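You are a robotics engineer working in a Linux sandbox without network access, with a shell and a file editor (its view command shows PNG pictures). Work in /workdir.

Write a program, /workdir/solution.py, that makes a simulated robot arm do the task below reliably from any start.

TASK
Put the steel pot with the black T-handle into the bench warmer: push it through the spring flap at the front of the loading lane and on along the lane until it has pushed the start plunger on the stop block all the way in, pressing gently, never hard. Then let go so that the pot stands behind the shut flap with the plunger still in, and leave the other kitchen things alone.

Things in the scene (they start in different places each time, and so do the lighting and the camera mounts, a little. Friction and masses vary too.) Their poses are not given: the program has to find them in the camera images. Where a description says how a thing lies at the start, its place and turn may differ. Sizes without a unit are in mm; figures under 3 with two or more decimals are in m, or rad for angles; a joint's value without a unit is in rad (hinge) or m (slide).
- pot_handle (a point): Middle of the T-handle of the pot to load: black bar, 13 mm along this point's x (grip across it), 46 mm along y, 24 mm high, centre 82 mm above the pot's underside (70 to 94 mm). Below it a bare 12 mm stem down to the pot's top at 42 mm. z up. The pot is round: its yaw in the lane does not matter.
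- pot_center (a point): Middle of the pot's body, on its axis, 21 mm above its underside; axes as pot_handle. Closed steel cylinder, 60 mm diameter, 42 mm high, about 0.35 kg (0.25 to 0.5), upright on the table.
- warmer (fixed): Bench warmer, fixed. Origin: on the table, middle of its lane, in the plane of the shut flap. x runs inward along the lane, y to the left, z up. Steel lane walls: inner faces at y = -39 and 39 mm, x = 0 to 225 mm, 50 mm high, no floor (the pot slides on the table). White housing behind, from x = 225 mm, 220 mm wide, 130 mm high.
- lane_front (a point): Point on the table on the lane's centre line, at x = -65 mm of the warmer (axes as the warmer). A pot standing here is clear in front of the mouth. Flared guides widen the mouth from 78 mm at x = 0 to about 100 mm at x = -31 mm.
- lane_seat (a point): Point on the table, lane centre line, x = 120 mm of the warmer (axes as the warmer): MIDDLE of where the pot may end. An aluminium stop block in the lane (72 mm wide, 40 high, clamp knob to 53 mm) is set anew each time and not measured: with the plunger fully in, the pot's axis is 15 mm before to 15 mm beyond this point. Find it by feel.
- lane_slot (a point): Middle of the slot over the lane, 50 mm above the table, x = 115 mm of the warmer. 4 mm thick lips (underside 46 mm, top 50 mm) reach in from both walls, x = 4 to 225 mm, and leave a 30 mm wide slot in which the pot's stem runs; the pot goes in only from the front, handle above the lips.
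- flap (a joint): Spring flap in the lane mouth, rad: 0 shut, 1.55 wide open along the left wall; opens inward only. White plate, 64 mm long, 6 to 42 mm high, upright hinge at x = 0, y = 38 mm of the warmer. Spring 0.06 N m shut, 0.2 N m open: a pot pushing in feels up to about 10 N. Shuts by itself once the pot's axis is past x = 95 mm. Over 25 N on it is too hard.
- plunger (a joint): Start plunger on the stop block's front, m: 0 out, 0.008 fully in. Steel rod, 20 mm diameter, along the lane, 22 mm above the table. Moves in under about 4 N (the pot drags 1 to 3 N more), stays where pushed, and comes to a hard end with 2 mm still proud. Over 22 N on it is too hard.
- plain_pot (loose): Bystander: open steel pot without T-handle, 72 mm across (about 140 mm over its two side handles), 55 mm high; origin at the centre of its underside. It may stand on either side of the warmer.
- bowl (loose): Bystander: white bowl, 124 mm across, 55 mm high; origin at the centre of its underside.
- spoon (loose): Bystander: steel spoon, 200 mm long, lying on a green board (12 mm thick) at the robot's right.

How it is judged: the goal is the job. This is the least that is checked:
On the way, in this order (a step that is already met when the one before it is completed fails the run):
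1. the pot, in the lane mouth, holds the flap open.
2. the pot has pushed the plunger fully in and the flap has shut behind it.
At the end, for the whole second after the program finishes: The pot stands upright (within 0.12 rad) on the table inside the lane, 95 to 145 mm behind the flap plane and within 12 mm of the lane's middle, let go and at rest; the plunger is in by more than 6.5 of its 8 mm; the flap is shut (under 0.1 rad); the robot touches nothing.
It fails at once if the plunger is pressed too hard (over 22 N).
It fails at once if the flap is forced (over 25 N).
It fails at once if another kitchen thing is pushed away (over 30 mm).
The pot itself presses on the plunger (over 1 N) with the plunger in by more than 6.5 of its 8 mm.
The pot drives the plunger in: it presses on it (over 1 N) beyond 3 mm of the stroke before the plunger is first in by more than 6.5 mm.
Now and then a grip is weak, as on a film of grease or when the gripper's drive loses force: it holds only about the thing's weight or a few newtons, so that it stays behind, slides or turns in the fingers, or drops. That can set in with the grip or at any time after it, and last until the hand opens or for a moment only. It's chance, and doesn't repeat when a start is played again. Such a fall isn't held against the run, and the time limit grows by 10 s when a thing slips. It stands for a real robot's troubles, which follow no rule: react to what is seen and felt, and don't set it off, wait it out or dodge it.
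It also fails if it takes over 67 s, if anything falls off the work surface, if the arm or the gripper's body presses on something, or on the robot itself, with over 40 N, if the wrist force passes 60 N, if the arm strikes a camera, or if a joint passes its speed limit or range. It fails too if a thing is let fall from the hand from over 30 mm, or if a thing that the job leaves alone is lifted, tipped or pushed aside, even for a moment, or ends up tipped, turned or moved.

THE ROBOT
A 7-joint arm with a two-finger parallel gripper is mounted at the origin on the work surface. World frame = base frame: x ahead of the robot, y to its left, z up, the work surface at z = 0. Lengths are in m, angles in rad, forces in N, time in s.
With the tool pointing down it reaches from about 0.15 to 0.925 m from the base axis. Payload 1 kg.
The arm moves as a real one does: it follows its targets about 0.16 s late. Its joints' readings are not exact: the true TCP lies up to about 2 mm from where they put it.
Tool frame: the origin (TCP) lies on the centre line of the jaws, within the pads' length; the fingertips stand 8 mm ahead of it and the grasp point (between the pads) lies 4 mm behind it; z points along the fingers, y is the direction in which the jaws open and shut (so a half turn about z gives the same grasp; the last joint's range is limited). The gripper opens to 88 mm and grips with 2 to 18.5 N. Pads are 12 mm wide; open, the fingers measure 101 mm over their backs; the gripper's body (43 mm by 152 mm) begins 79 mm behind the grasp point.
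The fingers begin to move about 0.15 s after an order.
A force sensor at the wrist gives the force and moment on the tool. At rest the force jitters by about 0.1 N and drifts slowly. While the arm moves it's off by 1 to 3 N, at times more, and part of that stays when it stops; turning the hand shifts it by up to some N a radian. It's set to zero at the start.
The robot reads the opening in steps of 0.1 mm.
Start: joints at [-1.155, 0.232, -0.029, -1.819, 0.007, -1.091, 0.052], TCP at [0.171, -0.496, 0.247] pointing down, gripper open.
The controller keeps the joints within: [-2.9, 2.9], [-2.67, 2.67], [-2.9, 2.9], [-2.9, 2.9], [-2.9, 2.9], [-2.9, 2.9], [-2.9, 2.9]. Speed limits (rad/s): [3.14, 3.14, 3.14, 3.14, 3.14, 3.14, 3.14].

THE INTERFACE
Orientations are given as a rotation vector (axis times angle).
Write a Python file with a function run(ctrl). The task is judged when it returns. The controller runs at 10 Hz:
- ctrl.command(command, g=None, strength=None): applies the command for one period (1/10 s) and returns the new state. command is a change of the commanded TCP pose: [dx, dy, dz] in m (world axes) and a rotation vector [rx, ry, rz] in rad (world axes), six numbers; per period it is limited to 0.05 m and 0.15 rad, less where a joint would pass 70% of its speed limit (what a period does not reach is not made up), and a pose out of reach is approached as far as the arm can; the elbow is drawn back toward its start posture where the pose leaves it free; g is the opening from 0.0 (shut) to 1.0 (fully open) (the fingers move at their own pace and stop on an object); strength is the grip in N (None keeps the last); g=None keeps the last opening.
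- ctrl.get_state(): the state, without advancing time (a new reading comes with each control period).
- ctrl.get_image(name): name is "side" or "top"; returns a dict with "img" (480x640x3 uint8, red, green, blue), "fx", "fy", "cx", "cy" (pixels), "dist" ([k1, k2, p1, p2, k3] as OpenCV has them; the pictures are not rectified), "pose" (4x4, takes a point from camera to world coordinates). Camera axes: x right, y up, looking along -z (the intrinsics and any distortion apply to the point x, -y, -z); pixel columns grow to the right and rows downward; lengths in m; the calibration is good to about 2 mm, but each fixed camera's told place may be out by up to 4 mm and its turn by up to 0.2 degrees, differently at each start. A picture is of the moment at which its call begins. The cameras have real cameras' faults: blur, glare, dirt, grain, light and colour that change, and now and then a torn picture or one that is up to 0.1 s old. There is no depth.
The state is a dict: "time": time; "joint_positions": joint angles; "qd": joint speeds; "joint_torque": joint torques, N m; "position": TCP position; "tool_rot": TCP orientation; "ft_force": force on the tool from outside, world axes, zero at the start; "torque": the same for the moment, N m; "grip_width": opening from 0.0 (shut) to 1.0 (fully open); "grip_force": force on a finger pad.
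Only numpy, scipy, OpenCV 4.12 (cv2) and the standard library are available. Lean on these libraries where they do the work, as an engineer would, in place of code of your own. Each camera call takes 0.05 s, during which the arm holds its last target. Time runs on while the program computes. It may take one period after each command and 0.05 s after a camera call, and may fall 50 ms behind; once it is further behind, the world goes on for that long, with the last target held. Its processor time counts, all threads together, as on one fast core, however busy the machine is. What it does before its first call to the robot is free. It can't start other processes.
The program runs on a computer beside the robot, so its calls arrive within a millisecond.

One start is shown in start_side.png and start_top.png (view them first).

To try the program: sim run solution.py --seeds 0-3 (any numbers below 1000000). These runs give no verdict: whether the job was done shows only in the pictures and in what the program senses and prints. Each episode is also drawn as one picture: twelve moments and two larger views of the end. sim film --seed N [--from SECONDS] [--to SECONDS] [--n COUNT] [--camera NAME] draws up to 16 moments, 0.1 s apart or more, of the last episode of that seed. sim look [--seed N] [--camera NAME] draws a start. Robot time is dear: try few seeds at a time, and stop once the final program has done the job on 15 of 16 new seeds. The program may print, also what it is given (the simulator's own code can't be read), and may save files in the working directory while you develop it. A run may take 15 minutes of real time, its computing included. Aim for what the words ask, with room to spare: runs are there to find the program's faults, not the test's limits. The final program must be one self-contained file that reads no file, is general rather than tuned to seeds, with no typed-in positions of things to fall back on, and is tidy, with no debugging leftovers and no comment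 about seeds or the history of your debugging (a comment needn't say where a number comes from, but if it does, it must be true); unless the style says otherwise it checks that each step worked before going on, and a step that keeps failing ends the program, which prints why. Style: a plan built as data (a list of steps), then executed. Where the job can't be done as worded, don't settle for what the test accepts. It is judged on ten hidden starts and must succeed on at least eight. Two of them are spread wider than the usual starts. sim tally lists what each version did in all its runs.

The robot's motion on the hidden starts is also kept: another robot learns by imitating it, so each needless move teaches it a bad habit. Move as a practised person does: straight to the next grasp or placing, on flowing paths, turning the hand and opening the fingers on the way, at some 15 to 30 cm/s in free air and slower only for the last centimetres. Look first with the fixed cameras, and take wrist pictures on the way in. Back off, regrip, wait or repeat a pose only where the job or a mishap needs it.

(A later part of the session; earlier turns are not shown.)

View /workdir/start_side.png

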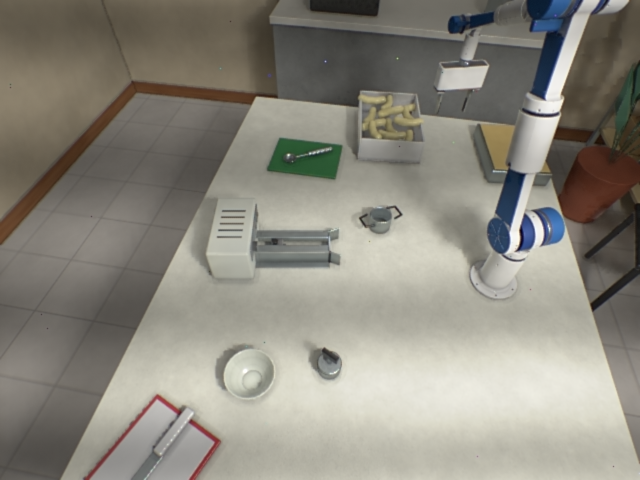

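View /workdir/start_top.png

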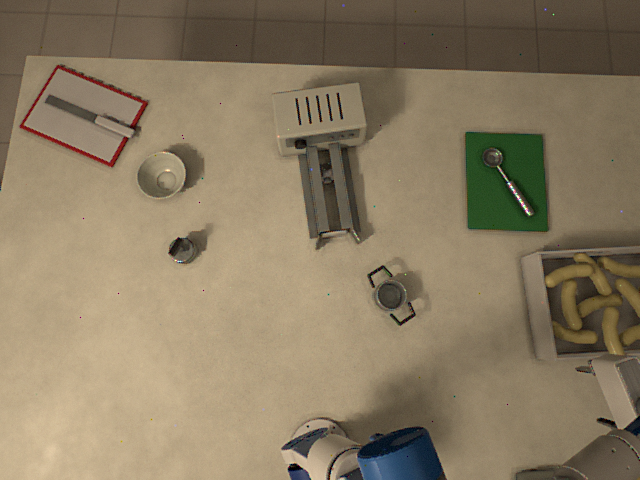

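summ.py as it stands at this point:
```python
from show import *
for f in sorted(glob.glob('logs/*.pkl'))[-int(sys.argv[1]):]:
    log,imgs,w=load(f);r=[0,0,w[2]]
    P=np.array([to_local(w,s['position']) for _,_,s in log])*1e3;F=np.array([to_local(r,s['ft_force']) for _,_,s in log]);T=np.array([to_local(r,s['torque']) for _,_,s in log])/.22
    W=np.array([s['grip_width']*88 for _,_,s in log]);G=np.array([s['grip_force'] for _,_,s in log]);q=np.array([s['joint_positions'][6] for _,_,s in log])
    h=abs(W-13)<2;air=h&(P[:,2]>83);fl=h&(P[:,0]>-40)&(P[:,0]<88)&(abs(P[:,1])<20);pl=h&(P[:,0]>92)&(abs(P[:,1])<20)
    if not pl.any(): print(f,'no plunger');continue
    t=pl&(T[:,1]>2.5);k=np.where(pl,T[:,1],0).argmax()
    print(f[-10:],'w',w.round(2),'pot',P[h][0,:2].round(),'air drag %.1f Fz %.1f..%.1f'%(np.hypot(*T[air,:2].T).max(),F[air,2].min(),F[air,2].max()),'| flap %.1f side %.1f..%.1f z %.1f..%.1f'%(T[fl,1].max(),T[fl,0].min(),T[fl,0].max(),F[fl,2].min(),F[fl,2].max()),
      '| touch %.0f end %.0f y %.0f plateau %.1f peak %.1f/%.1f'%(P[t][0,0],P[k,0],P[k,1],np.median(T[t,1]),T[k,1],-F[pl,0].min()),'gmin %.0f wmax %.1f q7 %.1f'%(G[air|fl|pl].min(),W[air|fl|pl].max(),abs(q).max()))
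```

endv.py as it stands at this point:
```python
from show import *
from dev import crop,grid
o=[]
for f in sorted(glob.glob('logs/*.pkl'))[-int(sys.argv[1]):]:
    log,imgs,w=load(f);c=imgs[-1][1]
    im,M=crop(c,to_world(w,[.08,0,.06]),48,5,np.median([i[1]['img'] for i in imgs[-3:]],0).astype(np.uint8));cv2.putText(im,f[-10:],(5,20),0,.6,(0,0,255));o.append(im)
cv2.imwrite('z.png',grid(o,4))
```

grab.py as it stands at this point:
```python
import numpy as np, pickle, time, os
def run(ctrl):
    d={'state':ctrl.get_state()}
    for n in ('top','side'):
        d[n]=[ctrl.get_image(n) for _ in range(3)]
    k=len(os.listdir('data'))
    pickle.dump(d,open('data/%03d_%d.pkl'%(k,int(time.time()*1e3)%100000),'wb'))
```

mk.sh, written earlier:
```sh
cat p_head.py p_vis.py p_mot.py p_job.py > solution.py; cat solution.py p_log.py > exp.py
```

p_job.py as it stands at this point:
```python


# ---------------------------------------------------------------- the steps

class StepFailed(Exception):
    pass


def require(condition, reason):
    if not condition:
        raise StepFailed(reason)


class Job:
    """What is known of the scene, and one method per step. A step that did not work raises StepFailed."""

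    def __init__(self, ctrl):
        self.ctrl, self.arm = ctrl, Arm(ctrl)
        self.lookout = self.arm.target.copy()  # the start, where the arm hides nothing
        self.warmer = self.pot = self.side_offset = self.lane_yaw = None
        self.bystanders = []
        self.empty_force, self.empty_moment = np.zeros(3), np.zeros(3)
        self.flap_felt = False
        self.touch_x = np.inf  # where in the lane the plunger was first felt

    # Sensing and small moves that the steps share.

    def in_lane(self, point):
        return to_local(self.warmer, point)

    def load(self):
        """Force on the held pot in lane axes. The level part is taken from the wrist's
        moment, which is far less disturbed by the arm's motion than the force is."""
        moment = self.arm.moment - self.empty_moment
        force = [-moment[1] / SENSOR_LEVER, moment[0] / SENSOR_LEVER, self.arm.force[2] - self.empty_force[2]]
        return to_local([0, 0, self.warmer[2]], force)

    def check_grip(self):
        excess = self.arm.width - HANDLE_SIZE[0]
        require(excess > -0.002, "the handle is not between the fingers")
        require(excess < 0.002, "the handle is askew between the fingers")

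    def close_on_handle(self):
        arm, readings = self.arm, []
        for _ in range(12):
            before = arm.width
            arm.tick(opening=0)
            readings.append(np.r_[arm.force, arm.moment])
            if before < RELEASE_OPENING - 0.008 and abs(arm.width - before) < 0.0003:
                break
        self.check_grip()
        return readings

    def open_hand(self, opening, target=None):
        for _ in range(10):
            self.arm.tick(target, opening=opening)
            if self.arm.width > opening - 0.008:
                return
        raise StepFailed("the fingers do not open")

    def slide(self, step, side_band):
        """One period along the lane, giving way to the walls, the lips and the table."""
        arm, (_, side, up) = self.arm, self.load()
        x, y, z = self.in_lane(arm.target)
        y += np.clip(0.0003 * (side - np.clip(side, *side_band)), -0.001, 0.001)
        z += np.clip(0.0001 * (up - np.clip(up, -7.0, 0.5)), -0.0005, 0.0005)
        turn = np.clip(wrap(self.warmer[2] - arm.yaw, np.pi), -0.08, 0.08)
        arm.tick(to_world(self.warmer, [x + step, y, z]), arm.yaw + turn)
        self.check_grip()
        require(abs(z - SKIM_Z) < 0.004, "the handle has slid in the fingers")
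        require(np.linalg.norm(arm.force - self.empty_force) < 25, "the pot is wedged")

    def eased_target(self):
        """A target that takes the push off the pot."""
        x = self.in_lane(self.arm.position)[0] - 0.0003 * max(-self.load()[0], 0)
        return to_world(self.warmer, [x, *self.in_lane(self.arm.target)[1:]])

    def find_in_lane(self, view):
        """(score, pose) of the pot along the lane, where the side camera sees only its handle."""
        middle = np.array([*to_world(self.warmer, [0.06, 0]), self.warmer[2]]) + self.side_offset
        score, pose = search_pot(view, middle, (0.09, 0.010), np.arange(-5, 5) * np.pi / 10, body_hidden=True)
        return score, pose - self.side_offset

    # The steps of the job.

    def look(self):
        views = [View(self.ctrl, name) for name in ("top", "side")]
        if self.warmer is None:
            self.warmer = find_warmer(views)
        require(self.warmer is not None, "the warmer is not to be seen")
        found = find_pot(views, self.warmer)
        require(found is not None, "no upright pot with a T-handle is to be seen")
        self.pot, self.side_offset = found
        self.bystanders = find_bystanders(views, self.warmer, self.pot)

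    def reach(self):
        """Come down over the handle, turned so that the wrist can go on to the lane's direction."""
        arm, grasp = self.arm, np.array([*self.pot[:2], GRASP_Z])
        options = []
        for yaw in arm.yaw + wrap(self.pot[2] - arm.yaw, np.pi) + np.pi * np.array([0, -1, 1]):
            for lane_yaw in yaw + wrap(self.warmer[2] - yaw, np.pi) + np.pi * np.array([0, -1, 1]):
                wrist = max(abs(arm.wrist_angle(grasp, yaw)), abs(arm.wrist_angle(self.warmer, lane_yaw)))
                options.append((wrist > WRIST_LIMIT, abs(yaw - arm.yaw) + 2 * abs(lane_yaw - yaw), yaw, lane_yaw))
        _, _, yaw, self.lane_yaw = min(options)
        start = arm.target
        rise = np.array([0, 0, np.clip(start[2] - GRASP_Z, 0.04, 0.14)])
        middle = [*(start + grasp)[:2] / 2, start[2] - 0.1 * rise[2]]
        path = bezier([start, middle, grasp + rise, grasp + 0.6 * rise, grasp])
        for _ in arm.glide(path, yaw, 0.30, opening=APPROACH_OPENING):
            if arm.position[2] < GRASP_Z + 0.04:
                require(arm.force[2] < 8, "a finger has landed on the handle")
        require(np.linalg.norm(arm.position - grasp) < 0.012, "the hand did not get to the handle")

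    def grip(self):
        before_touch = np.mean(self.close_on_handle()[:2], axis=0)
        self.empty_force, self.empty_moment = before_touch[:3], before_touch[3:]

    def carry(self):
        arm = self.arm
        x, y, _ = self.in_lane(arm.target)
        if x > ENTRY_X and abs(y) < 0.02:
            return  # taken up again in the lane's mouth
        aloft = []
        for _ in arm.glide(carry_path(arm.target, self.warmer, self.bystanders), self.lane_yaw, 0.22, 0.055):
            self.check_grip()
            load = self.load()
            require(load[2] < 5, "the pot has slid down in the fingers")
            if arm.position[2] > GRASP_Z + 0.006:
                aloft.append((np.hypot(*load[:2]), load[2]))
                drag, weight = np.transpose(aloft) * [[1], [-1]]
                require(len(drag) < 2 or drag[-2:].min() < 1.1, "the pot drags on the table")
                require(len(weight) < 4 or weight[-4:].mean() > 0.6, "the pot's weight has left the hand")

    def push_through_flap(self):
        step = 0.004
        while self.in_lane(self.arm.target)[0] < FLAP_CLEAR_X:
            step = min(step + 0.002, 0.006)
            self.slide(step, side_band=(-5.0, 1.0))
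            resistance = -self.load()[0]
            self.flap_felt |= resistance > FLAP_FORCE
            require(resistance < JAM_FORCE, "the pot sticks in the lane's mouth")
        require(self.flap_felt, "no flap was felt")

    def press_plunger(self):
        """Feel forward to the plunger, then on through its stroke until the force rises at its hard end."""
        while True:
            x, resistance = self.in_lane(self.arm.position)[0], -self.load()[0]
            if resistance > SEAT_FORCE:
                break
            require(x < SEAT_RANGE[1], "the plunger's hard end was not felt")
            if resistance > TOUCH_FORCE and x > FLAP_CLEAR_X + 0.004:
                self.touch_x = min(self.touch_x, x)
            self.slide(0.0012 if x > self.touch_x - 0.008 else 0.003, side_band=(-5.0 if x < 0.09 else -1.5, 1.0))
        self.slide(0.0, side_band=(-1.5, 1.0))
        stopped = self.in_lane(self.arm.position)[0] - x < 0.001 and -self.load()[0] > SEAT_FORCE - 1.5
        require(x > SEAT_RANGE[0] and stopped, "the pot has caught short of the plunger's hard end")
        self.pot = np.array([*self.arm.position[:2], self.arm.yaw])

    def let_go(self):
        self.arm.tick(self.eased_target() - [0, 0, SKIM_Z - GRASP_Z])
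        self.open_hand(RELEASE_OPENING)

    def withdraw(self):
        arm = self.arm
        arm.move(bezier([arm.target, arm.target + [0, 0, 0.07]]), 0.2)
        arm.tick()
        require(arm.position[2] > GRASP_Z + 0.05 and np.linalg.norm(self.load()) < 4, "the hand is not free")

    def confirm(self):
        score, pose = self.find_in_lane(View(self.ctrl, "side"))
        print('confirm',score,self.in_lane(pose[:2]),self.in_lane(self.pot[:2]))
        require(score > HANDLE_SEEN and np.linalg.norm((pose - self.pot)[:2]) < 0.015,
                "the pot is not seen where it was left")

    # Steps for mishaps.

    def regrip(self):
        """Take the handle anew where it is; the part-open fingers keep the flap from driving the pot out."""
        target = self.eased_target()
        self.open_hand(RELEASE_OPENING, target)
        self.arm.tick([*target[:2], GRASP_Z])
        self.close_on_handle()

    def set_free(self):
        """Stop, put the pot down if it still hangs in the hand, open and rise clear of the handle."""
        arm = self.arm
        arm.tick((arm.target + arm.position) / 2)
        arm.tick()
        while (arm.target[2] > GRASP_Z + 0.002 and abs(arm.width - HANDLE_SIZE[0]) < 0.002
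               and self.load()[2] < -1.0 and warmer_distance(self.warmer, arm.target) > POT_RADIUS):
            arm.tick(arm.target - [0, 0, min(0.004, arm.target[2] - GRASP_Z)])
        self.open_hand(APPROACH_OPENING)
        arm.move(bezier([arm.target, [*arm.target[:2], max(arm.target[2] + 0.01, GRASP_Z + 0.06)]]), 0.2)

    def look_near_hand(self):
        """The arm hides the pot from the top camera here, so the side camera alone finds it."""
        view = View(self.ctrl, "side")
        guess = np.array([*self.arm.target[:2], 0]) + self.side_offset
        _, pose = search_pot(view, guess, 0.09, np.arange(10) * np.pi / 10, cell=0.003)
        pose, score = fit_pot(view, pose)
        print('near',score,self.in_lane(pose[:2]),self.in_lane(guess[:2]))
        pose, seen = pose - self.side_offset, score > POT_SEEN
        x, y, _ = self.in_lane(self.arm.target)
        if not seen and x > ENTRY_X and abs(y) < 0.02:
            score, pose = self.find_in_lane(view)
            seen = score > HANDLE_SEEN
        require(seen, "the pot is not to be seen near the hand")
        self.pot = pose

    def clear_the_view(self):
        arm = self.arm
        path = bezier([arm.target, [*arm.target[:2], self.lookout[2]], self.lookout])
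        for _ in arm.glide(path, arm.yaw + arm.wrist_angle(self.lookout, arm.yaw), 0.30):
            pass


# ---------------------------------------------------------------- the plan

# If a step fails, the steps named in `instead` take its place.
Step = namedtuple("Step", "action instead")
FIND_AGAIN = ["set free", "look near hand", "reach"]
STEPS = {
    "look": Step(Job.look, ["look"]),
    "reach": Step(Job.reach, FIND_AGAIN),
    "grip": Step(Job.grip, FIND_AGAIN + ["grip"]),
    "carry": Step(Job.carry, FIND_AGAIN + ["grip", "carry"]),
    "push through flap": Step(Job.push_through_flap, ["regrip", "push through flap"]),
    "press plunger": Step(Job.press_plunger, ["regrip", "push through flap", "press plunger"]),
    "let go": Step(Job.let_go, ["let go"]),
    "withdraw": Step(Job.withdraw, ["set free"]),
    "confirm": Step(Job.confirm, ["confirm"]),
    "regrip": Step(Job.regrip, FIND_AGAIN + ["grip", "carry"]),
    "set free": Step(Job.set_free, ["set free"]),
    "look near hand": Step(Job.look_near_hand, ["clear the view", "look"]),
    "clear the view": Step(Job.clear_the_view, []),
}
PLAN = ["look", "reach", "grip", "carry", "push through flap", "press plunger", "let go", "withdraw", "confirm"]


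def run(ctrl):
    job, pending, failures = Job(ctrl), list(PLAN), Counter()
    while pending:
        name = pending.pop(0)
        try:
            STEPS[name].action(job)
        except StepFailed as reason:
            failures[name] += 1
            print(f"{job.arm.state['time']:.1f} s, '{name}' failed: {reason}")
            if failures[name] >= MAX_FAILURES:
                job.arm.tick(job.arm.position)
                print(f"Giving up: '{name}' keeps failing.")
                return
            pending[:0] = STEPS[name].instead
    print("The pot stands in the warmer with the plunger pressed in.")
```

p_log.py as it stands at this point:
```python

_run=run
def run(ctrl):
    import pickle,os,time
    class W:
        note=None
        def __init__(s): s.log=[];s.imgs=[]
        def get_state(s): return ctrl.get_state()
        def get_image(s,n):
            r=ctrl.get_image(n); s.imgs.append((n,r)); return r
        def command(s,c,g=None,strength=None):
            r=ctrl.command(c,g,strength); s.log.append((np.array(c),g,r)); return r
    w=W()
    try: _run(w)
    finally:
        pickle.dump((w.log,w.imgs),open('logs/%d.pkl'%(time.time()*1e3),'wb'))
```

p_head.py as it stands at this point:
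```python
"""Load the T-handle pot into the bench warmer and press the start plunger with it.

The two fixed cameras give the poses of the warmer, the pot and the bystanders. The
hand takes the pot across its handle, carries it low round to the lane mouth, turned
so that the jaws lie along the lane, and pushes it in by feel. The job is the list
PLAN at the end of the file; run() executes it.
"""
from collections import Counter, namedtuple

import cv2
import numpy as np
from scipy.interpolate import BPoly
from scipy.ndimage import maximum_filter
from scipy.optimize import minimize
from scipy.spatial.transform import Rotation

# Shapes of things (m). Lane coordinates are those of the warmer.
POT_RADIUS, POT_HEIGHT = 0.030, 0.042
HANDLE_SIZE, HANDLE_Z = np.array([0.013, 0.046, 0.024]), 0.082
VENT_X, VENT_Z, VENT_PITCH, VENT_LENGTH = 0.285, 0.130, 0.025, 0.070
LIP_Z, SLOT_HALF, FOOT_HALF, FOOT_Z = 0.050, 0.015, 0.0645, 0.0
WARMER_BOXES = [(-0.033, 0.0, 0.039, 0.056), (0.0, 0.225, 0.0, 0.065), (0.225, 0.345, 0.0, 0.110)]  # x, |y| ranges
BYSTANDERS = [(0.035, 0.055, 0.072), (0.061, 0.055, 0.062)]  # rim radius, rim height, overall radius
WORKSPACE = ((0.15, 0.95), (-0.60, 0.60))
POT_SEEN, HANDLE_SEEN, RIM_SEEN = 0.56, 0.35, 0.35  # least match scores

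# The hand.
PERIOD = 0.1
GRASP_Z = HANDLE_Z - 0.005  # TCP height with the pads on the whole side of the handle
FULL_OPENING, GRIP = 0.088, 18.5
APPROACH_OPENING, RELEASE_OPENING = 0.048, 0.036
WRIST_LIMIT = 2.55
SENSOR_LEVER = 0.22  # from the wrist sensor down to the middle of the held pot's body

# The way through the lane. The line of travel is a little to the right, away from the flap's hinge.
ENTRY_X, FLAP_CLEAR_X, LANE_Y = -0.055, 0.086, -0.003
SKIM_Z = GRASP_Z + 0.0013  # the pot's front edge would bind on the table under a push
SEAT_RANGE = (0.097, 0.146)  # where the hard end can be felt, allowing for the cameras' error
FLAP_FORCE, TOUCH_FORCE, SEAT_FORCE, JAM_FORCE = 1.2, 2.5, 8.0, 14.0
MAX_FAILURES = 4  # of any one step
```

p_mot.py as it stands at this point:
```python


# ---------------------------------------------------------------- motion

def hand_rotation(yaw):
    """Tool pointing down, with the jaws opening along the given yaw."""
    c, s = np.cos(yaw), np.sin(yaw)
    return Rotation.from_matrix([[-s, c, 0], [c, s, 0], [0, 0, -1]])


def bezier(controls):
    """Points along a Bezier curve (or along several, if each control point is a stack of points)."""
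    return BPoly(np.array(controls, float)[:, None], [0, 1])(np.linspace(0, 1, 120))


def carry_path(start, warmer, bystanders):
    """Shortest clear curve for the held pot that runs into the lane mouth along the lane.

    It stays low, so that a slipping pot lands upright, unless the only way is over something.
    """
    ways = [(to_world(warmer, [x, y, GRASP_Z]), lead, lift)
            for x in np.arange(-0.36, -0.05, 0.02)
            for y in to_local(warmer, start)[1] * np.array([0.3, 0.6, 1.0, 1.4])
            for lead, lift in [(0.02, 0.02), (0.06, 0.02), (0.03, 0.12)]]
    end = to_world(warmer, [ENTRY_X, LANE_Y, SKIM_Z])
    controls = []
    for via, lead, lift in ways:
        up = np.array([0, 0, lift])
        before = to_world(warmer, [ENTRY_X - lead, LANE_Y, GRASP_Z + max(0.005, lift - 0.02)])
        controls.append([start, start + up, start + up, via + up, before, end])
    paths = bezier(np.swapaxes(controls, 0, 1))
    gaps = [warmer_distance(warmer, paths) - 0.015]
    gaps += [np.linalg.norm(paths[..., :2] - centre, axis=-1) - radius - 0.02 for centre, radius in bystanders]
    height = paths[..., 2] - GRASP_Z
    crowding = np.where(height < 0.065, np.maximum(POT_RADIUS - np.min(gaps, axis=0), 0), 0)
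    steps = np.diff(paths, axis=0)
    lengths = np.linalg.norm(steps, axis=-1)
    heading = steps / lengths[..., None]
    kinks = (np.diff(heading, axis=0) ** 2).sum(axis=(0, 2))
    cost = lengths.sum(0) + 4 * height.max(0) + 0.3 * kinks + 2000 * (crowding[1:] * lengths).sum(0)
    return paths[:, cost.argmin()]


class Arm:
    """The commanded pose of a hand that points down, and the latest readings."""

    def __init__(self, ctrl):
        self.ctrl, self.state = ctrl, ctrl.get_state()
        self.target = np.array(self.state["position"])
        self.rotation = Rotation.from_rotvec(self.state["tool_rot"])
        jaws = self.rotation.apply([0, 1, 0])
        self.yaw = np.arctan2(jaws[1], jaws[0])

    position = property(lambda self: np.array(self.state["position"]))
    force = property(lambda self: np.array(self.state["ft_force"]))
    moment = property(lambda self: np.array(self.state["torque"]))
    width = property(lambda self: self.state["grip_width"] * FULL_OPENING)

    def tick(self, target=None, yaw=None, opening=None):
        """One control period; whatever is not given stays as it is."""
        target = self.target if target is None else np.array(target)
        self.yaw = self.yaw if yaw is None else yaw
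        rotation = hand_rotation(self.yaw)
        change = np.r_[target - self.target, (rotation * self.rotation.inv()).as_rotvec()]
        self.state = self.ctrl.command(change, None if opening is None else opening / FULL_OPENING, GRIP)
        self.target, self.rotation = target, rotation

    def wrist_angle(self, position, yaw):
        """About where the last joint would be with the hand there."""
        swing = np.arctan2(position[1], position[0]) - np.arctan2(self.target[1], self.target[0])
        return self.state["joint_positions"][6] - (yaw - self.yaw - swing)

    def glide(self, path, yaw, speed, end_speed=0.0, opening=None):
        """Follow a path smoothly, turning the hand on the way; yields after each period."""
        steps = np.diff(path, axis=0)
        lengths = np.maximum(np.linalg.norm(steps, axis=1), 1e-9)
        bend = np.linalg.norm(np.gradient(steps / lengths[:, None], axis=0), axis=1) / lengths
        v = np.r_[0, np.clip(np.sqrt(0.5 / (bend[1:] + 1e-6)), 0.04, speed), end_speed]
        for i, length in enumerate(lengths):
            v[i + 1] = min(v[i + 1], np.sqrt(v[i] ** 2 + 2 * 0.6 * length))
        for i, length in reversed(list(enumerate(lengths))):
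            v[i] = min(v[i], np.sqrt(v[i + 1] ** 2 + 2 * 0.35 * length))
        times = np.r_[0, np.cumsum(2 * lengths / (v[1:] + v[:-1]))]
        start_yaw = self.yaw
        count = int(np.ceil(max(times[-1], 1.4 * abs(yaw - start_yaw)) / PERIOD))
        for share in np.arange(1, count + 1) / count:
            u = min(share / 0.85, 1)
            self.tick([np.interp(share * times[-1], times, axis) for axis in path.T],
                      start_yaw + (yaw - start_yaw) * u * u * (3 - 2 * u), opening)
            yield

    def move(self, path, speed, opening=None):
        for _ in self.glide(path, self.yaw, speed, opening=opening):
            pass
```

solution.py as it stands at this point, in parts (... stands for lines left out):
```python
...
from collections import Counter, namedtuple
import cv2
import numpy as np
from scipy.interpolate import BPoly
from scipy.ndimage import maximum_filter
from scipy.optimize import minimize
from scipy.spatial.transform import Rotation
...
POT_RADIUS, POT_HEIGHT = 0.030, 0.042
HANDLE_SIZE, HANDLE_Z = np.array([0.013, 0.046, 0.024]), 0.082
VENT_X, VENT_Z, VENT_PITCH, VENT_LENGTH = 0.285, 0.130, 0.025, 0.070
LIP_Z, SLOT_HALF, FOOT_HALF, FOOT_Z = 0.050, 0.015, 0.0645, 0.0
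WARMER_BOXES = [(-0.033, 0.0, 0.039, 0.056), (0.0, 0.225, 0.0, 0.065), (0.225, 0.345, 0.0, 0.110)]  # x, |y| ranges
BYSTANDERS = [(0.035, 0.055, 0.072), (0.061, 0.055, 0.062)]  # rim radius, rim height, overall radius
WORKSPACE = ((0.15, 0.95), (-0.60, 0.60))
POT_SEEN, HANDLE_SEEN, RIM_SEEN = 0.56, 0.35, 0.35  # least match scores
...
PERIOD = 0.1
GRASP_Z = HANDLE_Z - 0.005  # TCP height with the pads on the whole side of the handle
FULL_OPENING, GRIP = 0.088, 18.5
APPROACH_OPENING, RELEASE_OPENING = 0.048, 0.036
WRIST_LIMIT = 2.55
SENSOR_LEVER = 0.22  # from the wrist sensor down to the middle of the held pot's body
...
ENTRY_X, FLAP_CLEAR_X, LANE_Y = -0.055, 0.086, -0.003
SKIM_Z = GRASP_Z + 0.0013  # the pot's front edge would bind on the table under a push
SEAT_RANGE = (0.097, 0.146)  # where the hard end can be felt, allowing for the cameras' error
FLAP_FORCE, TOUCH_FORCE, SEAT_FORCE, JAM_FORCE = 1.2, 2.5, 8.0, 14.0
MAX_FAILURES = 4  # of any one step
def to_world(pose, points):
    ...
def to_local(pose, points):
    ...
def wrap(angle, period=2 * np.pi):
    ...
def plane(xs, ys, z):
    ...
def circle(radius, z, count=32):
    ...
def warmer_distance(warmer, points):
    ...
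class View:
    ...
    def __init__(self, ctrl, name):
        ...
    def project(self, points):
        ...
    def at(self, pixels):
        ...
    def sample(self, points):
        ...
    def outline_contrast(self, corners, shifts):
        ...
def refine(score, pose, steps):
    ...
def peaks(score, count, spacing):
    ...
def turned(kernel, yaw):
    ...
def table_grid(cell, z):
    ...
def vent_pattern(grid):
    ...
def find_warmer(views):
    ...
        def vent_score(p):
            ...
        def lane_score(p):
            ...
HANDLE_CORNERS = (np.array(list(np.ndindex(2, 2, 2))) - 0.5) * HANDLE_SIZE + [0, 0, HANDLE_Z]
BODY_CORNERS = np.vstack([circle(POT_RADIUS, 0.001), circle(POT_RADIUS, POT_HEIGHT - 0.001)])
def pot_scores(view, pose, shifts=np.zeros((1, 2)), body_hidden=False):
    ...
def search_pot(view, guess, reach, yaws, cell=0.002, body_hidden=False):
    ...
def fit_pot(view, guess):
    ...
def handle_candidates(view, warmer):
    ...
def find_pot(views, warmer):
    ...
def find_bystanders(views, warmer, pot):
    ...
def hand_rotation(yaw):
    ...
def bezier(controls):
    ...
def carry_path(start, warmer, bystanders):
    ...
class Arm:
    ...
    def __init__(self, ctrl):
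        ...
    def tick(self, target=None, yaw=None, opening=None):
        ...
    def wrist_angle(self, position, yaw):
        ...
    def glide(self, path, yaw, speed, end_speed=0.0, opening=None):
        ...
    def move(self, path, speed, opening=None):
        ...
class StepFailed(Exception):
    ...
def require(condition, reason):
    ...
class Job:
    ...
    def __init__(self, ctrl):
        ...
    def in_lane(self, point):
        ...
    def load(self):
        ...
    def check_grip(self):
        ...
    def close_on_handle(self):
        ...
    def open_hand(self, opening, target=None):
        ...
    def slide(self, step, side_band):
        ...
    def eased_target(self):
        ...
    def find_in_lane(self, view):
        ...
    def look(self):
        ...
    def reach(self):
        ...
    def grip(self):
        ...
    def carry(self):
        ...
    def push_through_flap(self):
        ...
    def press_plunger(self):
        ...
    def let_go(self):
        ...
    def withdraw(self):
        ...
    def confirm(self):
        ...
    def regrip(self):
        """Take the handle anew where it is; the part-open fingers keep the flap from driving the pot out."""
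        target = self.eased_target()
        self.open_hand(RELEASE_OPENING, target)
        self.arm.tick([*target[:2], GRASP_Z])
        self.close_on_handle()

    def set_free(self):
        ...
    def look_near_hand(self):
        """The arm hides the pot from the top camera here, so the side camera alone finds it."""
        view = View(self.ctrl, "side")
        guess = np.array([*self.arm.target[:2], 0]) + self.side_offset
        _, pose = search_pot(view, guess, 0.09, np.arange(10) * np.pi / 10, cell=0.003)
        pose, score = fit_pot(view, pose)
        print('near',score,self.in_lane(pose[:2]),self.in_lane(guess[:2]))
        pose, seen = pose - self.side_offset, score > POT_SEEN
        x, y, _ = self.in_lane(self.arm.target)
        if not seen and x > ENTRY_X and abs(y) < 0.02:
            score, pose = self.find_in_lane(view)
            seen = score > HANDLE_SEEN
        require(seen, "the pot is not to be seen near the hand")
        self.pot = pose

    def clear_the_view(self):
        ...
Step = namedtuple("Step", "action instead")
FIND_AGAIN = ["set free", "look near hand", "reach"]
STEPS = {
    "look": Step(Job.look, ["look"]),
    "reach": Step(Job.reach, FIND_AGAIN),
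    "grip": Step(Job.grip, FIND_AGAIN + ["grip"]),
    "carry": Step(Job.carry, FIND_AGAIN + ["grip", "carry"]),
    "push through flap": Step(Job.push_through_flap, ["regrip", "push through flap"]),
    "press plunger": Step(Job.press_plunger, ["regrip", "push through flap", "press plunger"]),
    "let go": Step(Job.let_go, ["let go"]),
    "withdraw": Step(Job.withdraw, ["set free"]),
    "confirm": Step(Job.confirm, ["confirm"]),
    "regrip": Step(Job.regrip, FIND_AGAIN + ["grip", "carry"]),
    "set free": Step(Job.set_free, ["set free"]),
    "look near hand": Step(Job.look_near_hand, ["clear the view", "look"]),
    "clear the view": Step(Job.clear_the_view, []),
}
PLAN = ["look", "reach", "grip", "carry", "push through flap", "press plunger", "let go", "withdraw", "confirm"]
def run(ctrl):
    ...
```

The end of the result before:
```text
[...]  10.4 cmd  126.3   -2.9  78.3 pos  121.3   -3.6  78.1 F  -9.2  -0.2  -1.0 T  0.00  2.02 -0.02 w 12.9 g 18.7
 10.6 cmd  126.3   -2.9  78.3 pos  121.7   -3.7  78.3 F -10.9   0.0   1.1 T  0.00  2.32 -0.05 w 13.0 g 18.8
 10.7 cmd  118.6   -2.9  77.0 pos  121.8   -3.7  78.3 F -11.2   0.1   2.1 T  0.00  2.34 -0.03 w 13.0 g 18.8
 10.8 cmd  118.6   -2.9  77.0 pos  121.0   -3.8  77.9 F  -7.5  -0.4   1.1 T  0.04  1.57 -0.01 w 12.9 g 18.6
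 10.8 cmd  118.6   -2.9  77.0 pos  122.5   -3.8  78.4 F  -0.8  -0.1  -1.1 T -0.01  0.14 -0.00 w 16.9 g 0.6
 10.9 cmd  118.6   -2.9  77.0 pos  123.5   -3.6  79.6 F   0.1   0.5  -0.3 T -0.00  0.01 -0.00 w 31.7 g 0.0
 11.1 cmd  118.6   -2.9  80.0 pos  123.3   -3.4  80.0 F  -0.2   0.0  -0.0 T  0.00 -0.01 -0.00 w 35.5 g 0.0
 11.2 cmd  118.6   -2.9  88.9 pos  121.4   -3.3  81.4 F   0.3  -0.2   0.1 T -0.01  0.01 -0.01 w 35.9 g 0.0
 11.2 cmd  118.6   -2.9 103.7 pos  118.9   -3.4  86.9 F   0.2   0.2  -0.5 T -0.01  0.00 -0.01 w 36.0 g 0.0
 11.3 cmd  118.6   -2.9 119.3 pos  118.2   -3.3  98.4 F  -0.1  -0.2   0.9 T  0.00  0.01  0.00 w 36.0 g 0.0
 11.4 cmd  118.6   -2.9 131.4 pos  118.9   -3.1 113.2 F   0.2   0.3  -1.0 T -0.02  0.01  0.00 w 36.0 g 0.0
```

```bash
cd /workdir; cat > sub.py <<'E'
def sub(f,*prs):
    s=open(f).read()
    for a,b in prs:
        assert a in s,a
        s=s.replace(a,b)
    open(f,'w').write(s)
E
python3 - <<'E'
from sub import sub
s=open('p_job.py').read()
a=s.index('        while True:\n            x, resistance');b=s.index('        self.pot = np.array([*self.arm.position')
sub('p_job.py',(s[a:b],'''        x, drag = self.in_lane(self.arm.position)[0], 3.0
        while True:
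            past_flap = x > FLAP_CLEAR_X + 0.004
            self.slide(0.0012 if x > self.touch_x - 0.008 else 0.003, side_band=(-1.5 if past_flap else -5.0, 1.0))
            before, x, resistance = x, self.in_lane(self.arm.position)[0], -self.load()[0]
            if x > FLAP_CLEAR_X + 0.002:
                drag = np.clip(resistance, 0, drag)
                if resistance > drag + TOUCH_FORCE:
                    self.touch_x = min(self.touch_x, x)
            if resistance > drag + SEAT_FORCE and x - before < 0.0008:
                break
            require(resistance < JAM_FORCE, "the pot sticks in the lane")
            require(x < SEAT_RANGE[1], "the plunger's hard end was not felt")
        require(x > SEAT_RANGE[0] and x - self.touch_x > 0.005, "the pot has caught short of the plunger's hard end")
'''),
('''        x, y, z = self.in_lane(arm.target)
''','''        x, y, _ = self.in_lane(arm.target)
'''),("        z += np.clip(0.0001","        self.skim_z += np.clip(0.0001"),("[x + step, y, z]","[x + step, y, self.skim_z]"),("abs(z - SKIM_Z)","abs(self.skim_z - SKIM_Z)"),
("        self.check_grip()\n        return readings","        self.check_grip()\n        self.skim_z = SKIM_Z\n        return readings"),
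("        self.flap_felt = False\n","        self.skim_z, self.flap_felt = SKIM_Z, False\n"),
('''                job.arm.tick(job.arm.position)
''','''                job.arm.tick(job.arm.position)
'''))
E
sh mk.sh
cat > inj.py <<'E'
import sys
# name, trigger: ticks after the closing order, duration in ticks (0: until opened), force
name,after,dur,force=sys.argv[1:]
s=open('exp.py').read().replace("            r=ctrl.command(c,g,strength);",f"""            s.n=getattr(s,'n',-1); s.done=getattr(s,'done',0)
            if s.n>=0 or g==0: s.n+=1
            if s.n>={after} and (g or ({dur} and s.n>={after}+{dur})): s.done=1
            if s.n>={after} and not s.done: strength={force}
            r=ctrl.command(c,g,strength);""")
open(name,'w').write(s)
E
python3 inj.py ia.py 0 0 2; python3 inj.py ib.py 13 0 2; python3 inj.py ic.py 27 0 2; python3 inj.py id.py 48 0 2
for p in ia ib ic id; do sim run $p.py --seeds 2 | grep -v drawn; done; python3 summ.py 4
```

```text
seed 2: ran (13.43 s, 0.28 s of it while the program computed)
  peaks (forces smoothed over 0.04 s; joint_speed as a share of its limit): {'wrist_N': 8.68, 'joint_speed': 0.3}
  printed:
    6.4 s, 'push through flap' failed: the handle is askew between the fingers
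    confirm 0.69375783 [0.122 0.006] [ 0.11722171 -0.00346899]
    The pot stands in the warmer with the plunger pressed in.
1 run
seed 2: ran (13.55 s, 0.4 s of it while the program computed)
  peaks (forces smoothed over 0.04 s; joint_speed as a share of its limit): {'wrist_N': 9.23, 'joint_speed': 0.3}
  printed:
    6.5 s, 'push through flap' failed: the handle is askew between the fingers
    confirm 0.68909854 [0.122 0.006] [ 0.11744513 -0.00357969]
    The pot stands in the warmer with the plunger pressed in.
1 run
seed 2: ran (13.43 s, 0.28 s of it while the program computed)
  peaks (forces smoothed over 0.04 s; joint_speed as a share of its limit): {'wrist_N': 9.18, 'joint_speed': 0.3}
  printed:
    6.4 s, 'push through flap' failed: the handle is askew between the fingers
    confirm 0.69277906 [0.122 0.006] [ 0.11746978 -0.00356963]
    The pot stands in the warmer with the plunger pressed in.
1 run
seed 2: ran (13.96 s, 0.51 s of it while the program computed)
  peaks (forces smoothed over 0.04 s; joint_speed as a share of its limit): {'wrist_N': 12.17, 'joint_speed': 0.3}
  printed:
    9.4 s, 'press plunger' failed: the handle is askew between the fingers
    confirm 0.66517967 [0.12  0.006] [ 0.11830119 -0.00361743]
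    The pot stands in the warmer with the plunger pressed in.
1 run
921428.pkl w [ 0.55 -0.04 -0.16] pot [  81. -195.] air drag 0.4 Fz -6.6..-1.9 | flap 6.9 side -4.9..0.1 z -4.7..6.5 | touch 108 end 117 y -3 plateau 4.8 peak 8.6/8.4 gmin 2 wmax 13.8 q7 1.7
938094.pkl w [ 0.55 -0.04 -0.16] pot [  81. -195.] air drag 0.4 Fz -6.8..-1.6 | flap 8.0 side -5.1..0.1 z -5.0..6.3 | touch 108 end 118 y -4 plateau 4.8 peak 8.6/8.4 gmin 2 wmax 13.5 q7 1.7
954528.pkl w [ 0.55 -0.04 -0.16] pot [  81. -195.] air drag 0.4 Fz -6.6..-1.9 | flap 8.1 side -5.1..0.1 z -4.9..6.2 | touch 108 end 118 y -4 plateau 4.8 peak 8.7/8.6 gmin 2 wmax 13.5 q7 1.7
971010.pkl w [ 0.55 -0.04 -0.16] pot [  81. -195.] air drag 0.4 Fz -6.1..-2.0 | flap 7.6 side -4.8..0.3 z -4.3..2.9 | touch 108 end 118 y -4 plateau 4.7 peak 11.5/11.7 gmin 2 wmax 14.3 q7 1.7
```

```bash
cd /workdir; sed 's/strength={force}/g={force}\/88/' inj.py > inj2.py
python3 inj2.py ia.py 5 0 13.6; python3 inj2.py ib.py 13 0 13.6; python3 inj2.py ic.py 18 1 14.5; python3 inj2.py id.py 24 0 13.5
i=11; for p in ia ib ic id; do sim run $p.py --seeds $i | grep -v drawn; i=$((i+1)); done; python3 summ.py 4; python3 endv.py 4
```

View /workdir/z.png

```text
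seed 11: ran (15.62 s, 0.42 s of it while the program computed)
  peaks (forces smoothed over 0.04 s; joint_speed as a share of its limit): {'wrist_N': 9.7, 'joint_speed': 0.45}
  printed:
    5.3 s, 'carry' failed: the pot's weight has left the hand
    near 0.778130054473877 [-0.1072652   0.12486665] [-0.11032688  0.1206987 ]
    confirm 0.721664 [ 0.11  -0.004] [ 0.10954974 -0.00321581]
    The pot stands in the warmer with the plunger pressed in.
1 run
seed 12: ran (16.79 s, 0.29 s of it while the program computed)
  peaks (forces smoothed over 0.04 s; joint_speed as a share of its limit): {'wrist_N': 9.13, 'joint_speed': 0.48}
  printed:
    6.1 s, 'carry' failed: the pot's weight has left the hand
    near 0.7859159111976624 [-0.06314851  0.10775374] [-0.07724852  0.04798874]
    confirm 0.8662688 [ 0.116 -0.004] [ 0.11448497 -0.00403103]
    The pot stands in the warmer with the plunger pressed in.
1 run
seed 13: ran (17.53 s, 0.43 s of it while the program computed)
  peaks (forces smoothed over 0.04 s; joint_speed as a share of its limit): {'wrist_N': 10.33, 'joint_speed': 0.2}
  printed:
    7.1 s, 'carry' failed: the pot's weight has left the hand
    near 0.8492720127105713 [-0.09670704  0.07786805] [-0.08357008  0.02627465]
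    confirm 0.79449767 [ 0.106 -0.002] [ 0.10660376 -0.00308749]
    The pot stands in the warmer with the plunger pressed in.
1 run
seed 14: ran (18.92 s, 0.53 s of it while the program computed)
  peaks (forces smoothed over 0.04 s; joint_speed as a share of its limit): {'wrist_N': 11.82, 'joint_speed': 0.48}
  printed:
    7.5 s, 'carry' failed: the pot's weight has left the hand
    near 0.812549352645874 [-0.07946119  0.07340857] [-0.07017156  0.01361307]
    confirm 0.8142995 [ 0.126 -0.004] [ 0.12423242 -0.00406879]
    The pot stands in the warmer with the plunger pressed in.
1 run
005864.pkl w [ 0.53 -0.05 -0.18] pot [-124.  183.] air drag 0.6 Fz -3.4..0.4 | flap 4.8 side -3.9..0.3 z -3.5..5.0 | touch 101 end 110 y -3 plateau 5.3 peak 9.5/9.3 gmin 0 wmax 13.6 q7 1.4
027952.pkl w [ 0.49  0.   -0.12] pot [  0. 220.] air drag 0.6 Fz -7.4..2.6 | flap 4.1 side -3.7..0.6 z -5.2..-4.0 | touch 106 end 115 y -4 plateau 5.8 peak 9.2/8.7 gmin 0 wmax 13.6 q7 1.4
044721.pkl w [ 0.57  0.04 -0.08] pot [-147.  324.] air drag 1.9 Fz -6.0..3.1 | flap 4.0 side -3.3..0.3 z -5.2..-3.3 | touch 98 end 107 y -3 plateau 5.2 peak 9.2/9.3 gmin 0 wmax 14.5 q7 1.9
068622.pkl w [ 0.48 -0.09  0.15] pot [ 41. 425.] air drag 0.7 Fz -6.9..1.3 | flap 4.2 side -3.8..0.4 z -5.2..-0.8 | touch 115 end 124 y -4 plateau 6.1 peak 9.7/10.2 gmin 0 wmax 13.5 q7 1.9
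```

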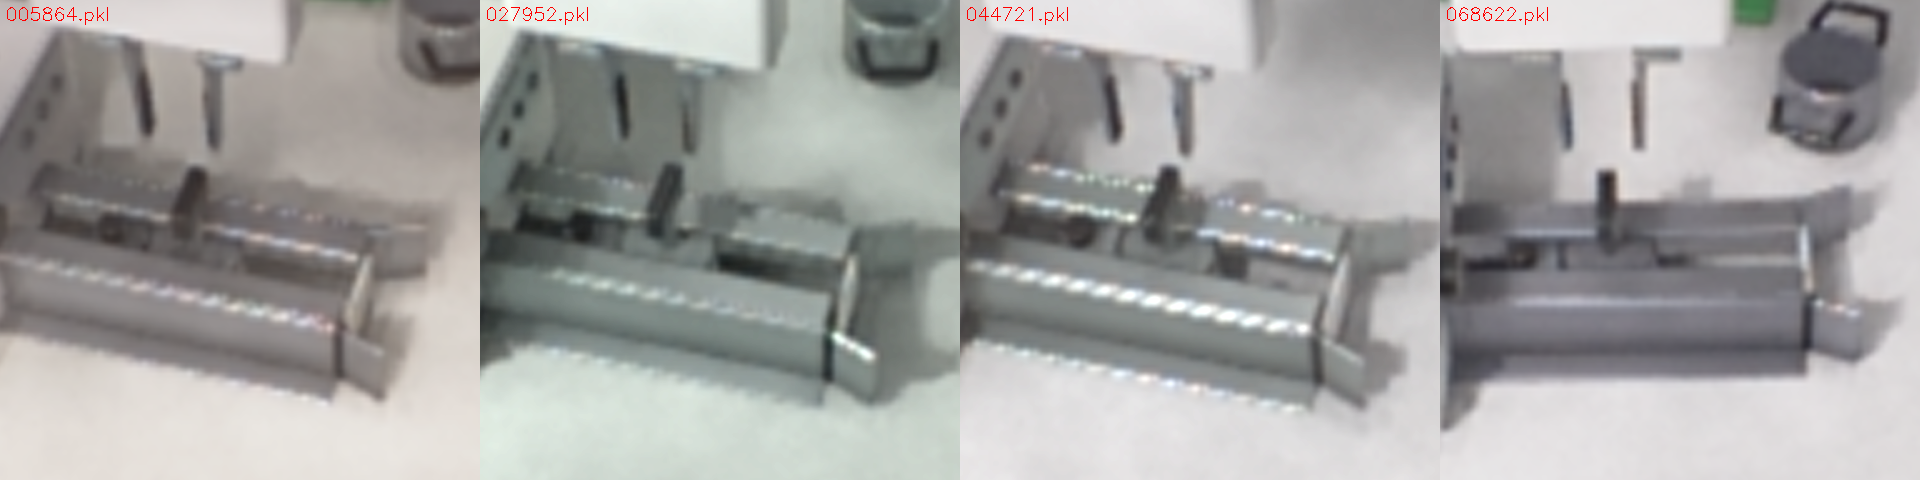

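```bash
cd /workdir; python3 - <<'E'
from sub import sub
import re
sub('p_head.py',("(0.15, 0.95)","(0.15, 1.02)"),("Counter, namedtuple","Counter, deque, namedtuple"))
sub('p_mot.py',("        self.yaw = np.arctan2(jaws[1], jaws[0])\n","        self.yaw = np.arctan2(jaws[1], jaws[0])\n        self.trail = deque([self.target], maxlen=3)  # the last few positions\n"),
("        self.target, self.rotation = target, rotation\n","        self.target, self.rotation = target, rotation\n        self.trail.append(self.position)\n"))
sub('p_job.py',("        arm.tick((arm.target + arm.position) / 2)\n","        self.pot = np.array([*arm.trail[0][:2], arm.yaw])  # about where it was last held\n        arm.tick((arm.target + arm.position) / 2)\n"),
('''        guess = np.array([*self.arm.target[:2], 0]) + self.side_offset
        _, pose = search_pot(view, guess, 0.09, np.arange(10) * np.pi / 10, cell=0.003)
''','''        _, pose = search_pot(view, self.pot + self.side_offset, 0.075, np.arange(-5, 5) * np.pi / 10, cell=0.003)
'''),
('''        x, y, _ = self.in_lane(self.arm.target)
        if not seen and x > ENTRY_X and abs(y) < 0.02:''','''        if not seen and self.past_entry():'''),
('''        x, y, _ = self.in_lane(arm.target)
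        if x > ENTRY_X and abs(y) < 0.02:
            return  # taken up again in the lane's mouth''','''        if self.past_entry():
            return  # taken up again in the lane'''),
('''    def load(self):''','''    def past_entry(self):
        x, y, _ = self.in_lane(self.arm.target)
        return x > ENTRY_X and abs(y) < 0.02

    def load(self):'''),
('''        aloft = []
''','''        drag, weight = [], []
'''),
('''                aloft.append((np.hypot(*load[:2]), load[2]))
                drag, weight = np.transpose(aloft) * [[1], [-1]]
                require(len(drag) < 2 or drag[-2:].min() < 1.1, "the pot drags on the table")
                require(len(weight) < 4 or weight[-4:].mean() > 0.6,''','''                drag.append(np.hypot(*load[:2]))
                weight.append(-load[2])
                require(len(drag) < 2 or min(drag[-2:]) < 1.1, "the pot drags on the table")
                require(len(weight) < 4 or np.mean(weight[-4:]) > 0.6,'''),
("    def close_on_handle(self):\n",'    def close_on_handle(self):\n        """Shut the fingers until they stop; returns the wrist readings taken meanwhile."""\n'))
s=open('p_job.py').read();s=re.sub(r" *print\('(near|confirm)'.*\n","",s);open('p_job.py','w').write(s)
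E
sh mk.sh; sim run grab.py --seeds 100-131 | grep -c ran; OMP_NUM_THREADS=1 python3 tv.py | tail -32
```

```bash
cd /workdir; python3 inj2.py ia.py 12 0 13.6; sed -i 's/score > POT_SEEN$/False/' ia.py; python3 inj2.py ib.py 30 0 13.6
python3 inj2.py ic.py 30 0 17;  sed -i 's/^        self.arm.tick(\[\*target\[:2\], GRASP_Z\])/        raise StepFailed("test")/' ic.py
sim run ia.py --seeds 15| grep -v drawn; sim run ib.py --seeds 0| grep -v drawn; sim run ic.py --seeds 0| grep -v drawn; python3 summ.py 3
```

```text
32
[-8.  1.  8.]   [1.76 0.93 0.9 ]0.9 0.89 [ -7.   3. -12.]
Traceback (most recent call last):
  File "/workdir/tv.py", line 11, in <module>
    w=find_warmer(V);t.append(time.process_time());p=find_pot(V,w);t.append(time.process_time());b=find_bystanders(V,w,p);t.append(time.process_time())
                                                                                                   ~~~~~~~~~~~~~~~^^^^^^^
  File "<string>", line 280, in find_bystanders
ValueError: operands could not be broadcast together with shapes (290,400,2) (2,3)
```

```text
seed 15: ran (23.32 s, 0.52 s of it while the program computed)
  peaks (forces smoothed over 0.04 s; joint_speed as a share of its limit): {'wrist_N': 8.98, 'joint_speed': 0.3}
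  printed:
    6.1 s, 'carry' failed: the pot's weight has left the hand
    7.4 s, 'look near hand' failed: the pot is not to be seen near the hand
    The pot stands in the warmer with the plunger pressed in.
1 run
seed 0: ran (14.59 s, 0.34 s of it while the program computed)
  peaks (forces smoothed over 0.04 s; joint_speed as a share of its limit): {'wrist_N': 14.04, 'joint_speed': 0.35}
  printed:
    10.0 s, 'press plunger' failed: the handle has slid in the fingers
    The pot stands in the warmer with the plunger pressed in.
1 run
seed 0: ran (16.42 s, 0.52 s of it while the program computed)
  peaks (forces smoothed over 0.04 s; joint_speed as a share of its limit): {'wrist_N': 9.67, 'joint_speed': 0.35}
  printed:
    6.6 s, 'push through flap' failed: the handle is askew between the fingers
    6.9 s, 'regrip' failed: test
    The pot stands in the warmer with the plunger pressed in.
1 run
191729.pkl w [ 0.57 -0.07 -0.17] pot [-62. 330.] air drag 1.0 Fz -6.0..1.8 | flap 4.0 side -3.7..0.2 z -5.1..-2.9 | touch 116 end 125 y -4 plateau 5.5 peak 9.0/9.0 gmin 0 wmax 13.6 q7 1.8
215994.pkl w [ 0.52 -0.04 -0.19] pot [  43. -165.] air drag 0.4 Fz -5.1..-1.6 | flap 6.0 side -3.5..0.1 z -3.1..3.8 | touch 123 end 133 y -4 plateau 5.4 peak 11.6/11.7 gmin 0 wmax 13.9 q7 1.7
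235162.pkl w [ 0.52 -0.04 -0.19] pot [  43. -165.] air drag 0.4 Fz -4.1..-1.6 | flap 4.7 side -3.4..0.2 z -3.9..1.8 | touch 121 end 130 y -8 plateau 5.2 peak 9.5/9.1 gmin 18 wmax 13.0 q7 1.8
```

```bash
cd /workdir; sed -i 's/p=find_pot(V,w);/p=find_pot(V,w)[0];/' tv.py; OMP_NUM_THREADS=1 python3 tv.py | tail -32
```

View /workdir/z.png

```text
[3. 0. 6.]   [1.49 1.02 0.93]0.87 0.64 [  2.   0. -58.] rim 0.62 rim 0.59 t [0.13 0.37 0.15] [ 0.529  0.038 -0.106] [-0.042  0.311]
[-2. -8. 19.]   [1.7  0.97 0.89]0.91 0.91 [-3. -4. 39.] rim 0.55 rim 0.61 t [0.13 0.37 0.15] [0.542 0.032 0.123] [-0.191 -0.322]
[-5.  2. 25.]   [1.76 1.02 0.95]0.88 0.9 [ -3.   9. -53.] rim 0.59 rim 0.55 t [0.11 0.32 0.15] [ 0.539 -0.102  0.121] [-0.168 -0.109]
[-2.  4. 14.]   [1.5  0.93 0.89]0.77 0.79 [  -5.    5. -206.] rim 0.55 rim 0.58 t [0.14 0.34 0.15] [ 0.498  0.015 -0.138] [-0.078  0.221]
[ 7. -6. 14.]   [1.48 1.06 0.94]0.72 0.77 [ 7. -2. 22.] rim 0.5 rim 0.53 t [0.13 0.32 0.15] [ 0.526 -0.049 -0.18 ] [-0.123  0.183]
[ 1. -2. 14.]   [1.62 1.1  1.06]0.81 0.84 [ 0. -0. 32.] rim 0.53 rim 0.67 t [0.12 0.32 0.14] [ 0.492  0.003 -0.124] [0.    0.221]
[-7. -5. 18.]   [1.53 0.99 0.97]0.85 0.71 [-5. -3. 30.] rim 0.5 rim 0.6 t [0.12 0.32 0.14] [ 0.569  0.043 -0.085] [-0.147  0.325]
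[ 3. -6.  6.]   [1.58 1.06 0.85]0.78 0.82 [ 2. -5. -5.] rim 0.51 rim 0.58 t [0.12 0.33 0.14] [ 0.482 -0.094  0.148] [0.042 0.426]
[-5. -4. 19.]   [1.6  1.12 1.03]0.82 0.8 [ -3.   1. -28.] rim 0.57 rim 0.66 t [0.12 0.33 0.15] [ 0.566 -0.07  -0.172] [-0.062  0.331]
[-1. -9. 20.]   [1.31 1.06 1.03]0.77 0.56 [ -5.  -5. -42.] rim 0.53 rim 0.6 t [0.12 0.34 0.14] [ 0.516 -0.105  0.152] [0.067 0.473]
[ 2. -8. 12.]   [1.77 1.   0.85]0.87 0.91 [ -0.  -4. -11.] rim 0.6 rim 0.63 t [0.12 0.33 0.15] [ 0.555 -0.118  0.042] [-0.063 -0.117]
[ -2. -11.   5.]   [1.65 0.98 0.88]0.85 0.84 [ -3.  -7. -83.] rim 0.58 rim 0.54 t [0.12 0.35 0.13] [ 0.516  0.005 -0.078] [0.043 0.141]
[ 2.  8. -2.]   [1.75 1.12 1.11]0.87 0.88 [  3.   7. -39.] rim 0.56 rim 0.64 t [0.11 0.29 0.15] [ 0.499  0.049 -0.183] [ 0.035 -0.248]
[ 3. -1. 12.]   [1.72 1.1  1.02]0.89 0.85 [ 3. -1. 84.] rim 0.57 rim 0.65 t [0.16 0.4  0.17] [ 0.512  0.06  -0.007] [ 0.074 -0.337]
[ 2. -5. 10.]   [1.9  0.93 0.85]0.97 0.94 [ 0. -2. -7.] rim 0.64 rim 0.41 t [0.15 0.39 0.17] [ 0.577  0.009 -0.145] [ 0.019 -0.156]
[ -9. -10.  13.]   [1.45 0.89 0.87]0.81 0.65 [-8. -9. 32.] rim 0.56 rim 0.51 t [0.15 0.4  0.17] [0.497 0.084 0.004] [-0.05   0.209]
[-1.  8.  2.]   [1.75 0.89 0.8 ]0.9 0.87 [ -1.   7. -22.] rim 0.65 rim 0.58 t [0.14 0.38 0.16] [ 0.57  -0.029  0.094] [-0.16  -0.186]
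[-2.  7. 11.]   [1.78 0.95 0.94]0.89 0.91 [-1. 13. 76.] rim 0.48 rim 0.6 t [0.14 0.39 0.17] [ 0.476  0.13  -0.057] [ 0.027 -0.429]
[ 2.  2. 12.]   [1.56 1.07 0.89]0.75 0.84 [ 3.  5. 80.] rim 0.6 rim 0.57 t [0.15 0.4  0.19] [ 0.543 -0.037 -0.053] [-0.005  0.335]
[ 18. -10.   0.]   [1.66 1.1  0.91]0.79 0.92 [ 12. -13. -89.] rim 0.61 rim 0.49 t [0.15 0.4  0.17] [0.55  0.085 0.002] [-0.065 -0.319]
[ 6.  1. 13.]   [1.78 1.04 0.88]0.87 0.92 [  7.   3. -47.] rim 0.65 rim 0.63 t [0.16 0.36 0.16] [0.498 0.055 0.066] [-0.125 -0.408]
[-2. -6. 21.]   [1.63 1.03 0.95]0.85 0.83 [-2. -4. 77.] rim 0.64 rim 0.64 t [0.13 0.27 0.14] [ 0.581 -0.005  0.052] [-0.109  0.321]
[1. 0. 9.]   [1.6  1.11 1.01]0.83 0.8 [ 1.  2. 26.] rim 0.35 rim 0.65 t [0.09 0.28 0.12] [ 0.523 -0.155  0.086] [0.041 0.251]
[-1. -8. -5.]   [1.54 1.06 1.05]0.78 0.79 [-1. -8. 79.] rim 0.59 rim 0.64 t [0.13 0.31 0.13] [ 0.5    0.047 -0.196] [-0.173  0.196]
[ 0. -9. 17.]   [1.69 0.89 0.87]0.83 0.9 [ 1. -2. -2.] rim 0.69 rim 0.58 t [0.1  0.31 0.14] [0.504 0.052 0.136] [-0.168 -0.3  ]
[-1. -5. 15.]   [1.81 1.   0.87]0.89 0.93 [ 2.  1. 36.] rim 0.62 rim 0.6 t [0.1  0.29 0.16] [ 0.48  -0.074 -0.05 ] [-0.036 -0.257]
[ 4. -1. -4.]   [1.42 1.08 0.84]0.73 0.74 [ 4. -3.  4.] rim 0.58 rim 0.58 t [0.12 0.37 0.12] [0.486 0.079 0.175] [0.044 0.215]
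[ 3. -5.  4.]   [1.56 1.1  0.93]0.76 0.82 [ 4. -3. 69.] rim 0.53 rim 0.62 t [0.11 0.36 0.15] [ 0.571 -0.003 -0.113] [-0.104  0.324]
[-1.  3. -1.]   [1.72 1.07 0.82]0.88 0.88 [-2.  5. 53.] rim 0.54 rim 0.57 t [0.13 0.36 0.17] [ 0.564  0.076 -0.144] [-0.001 -0.267]
[ 9.  4. 14.]   [1.75 1.03 0.97]0.87 0.9 [10. 10.  3.] rim 0.61 rim 0.61 t [0.16 0.4  0.17] [ 0.484 -0.079  0.037] [ 0.091 -0.153]
[ 1. -1. 20.]   [1.84 1.   0.99]0.93 0.93 [ 3.  4. 82.] rim 0.58 rim 0.57 t [0.15 0.41 0.14] [0.521 0.039 0.074] [-0.097 -0.421]
[ -5. -13.  15.]   [1.66 1.01 0.84]0.86 0.82 [-2. -8. -7.] rim 0.49 rim 0.62 t [0.16 0.35 0.15] [ 0.52  -0.136 -0.119] [-0.153  0.405]
Traceback (most recent call last):
  File "/workdir/tv.py", line 11, in <module>
    w=find_warmer(V);t.append(time.process_time());p=find_pot(V,w)[0];t.append(time.process_time());b=find_bystanders(V,w,p);t.append(time.process_time())
  File "<string>", line 196, in find_warmer
IndexError: list index out of range
```

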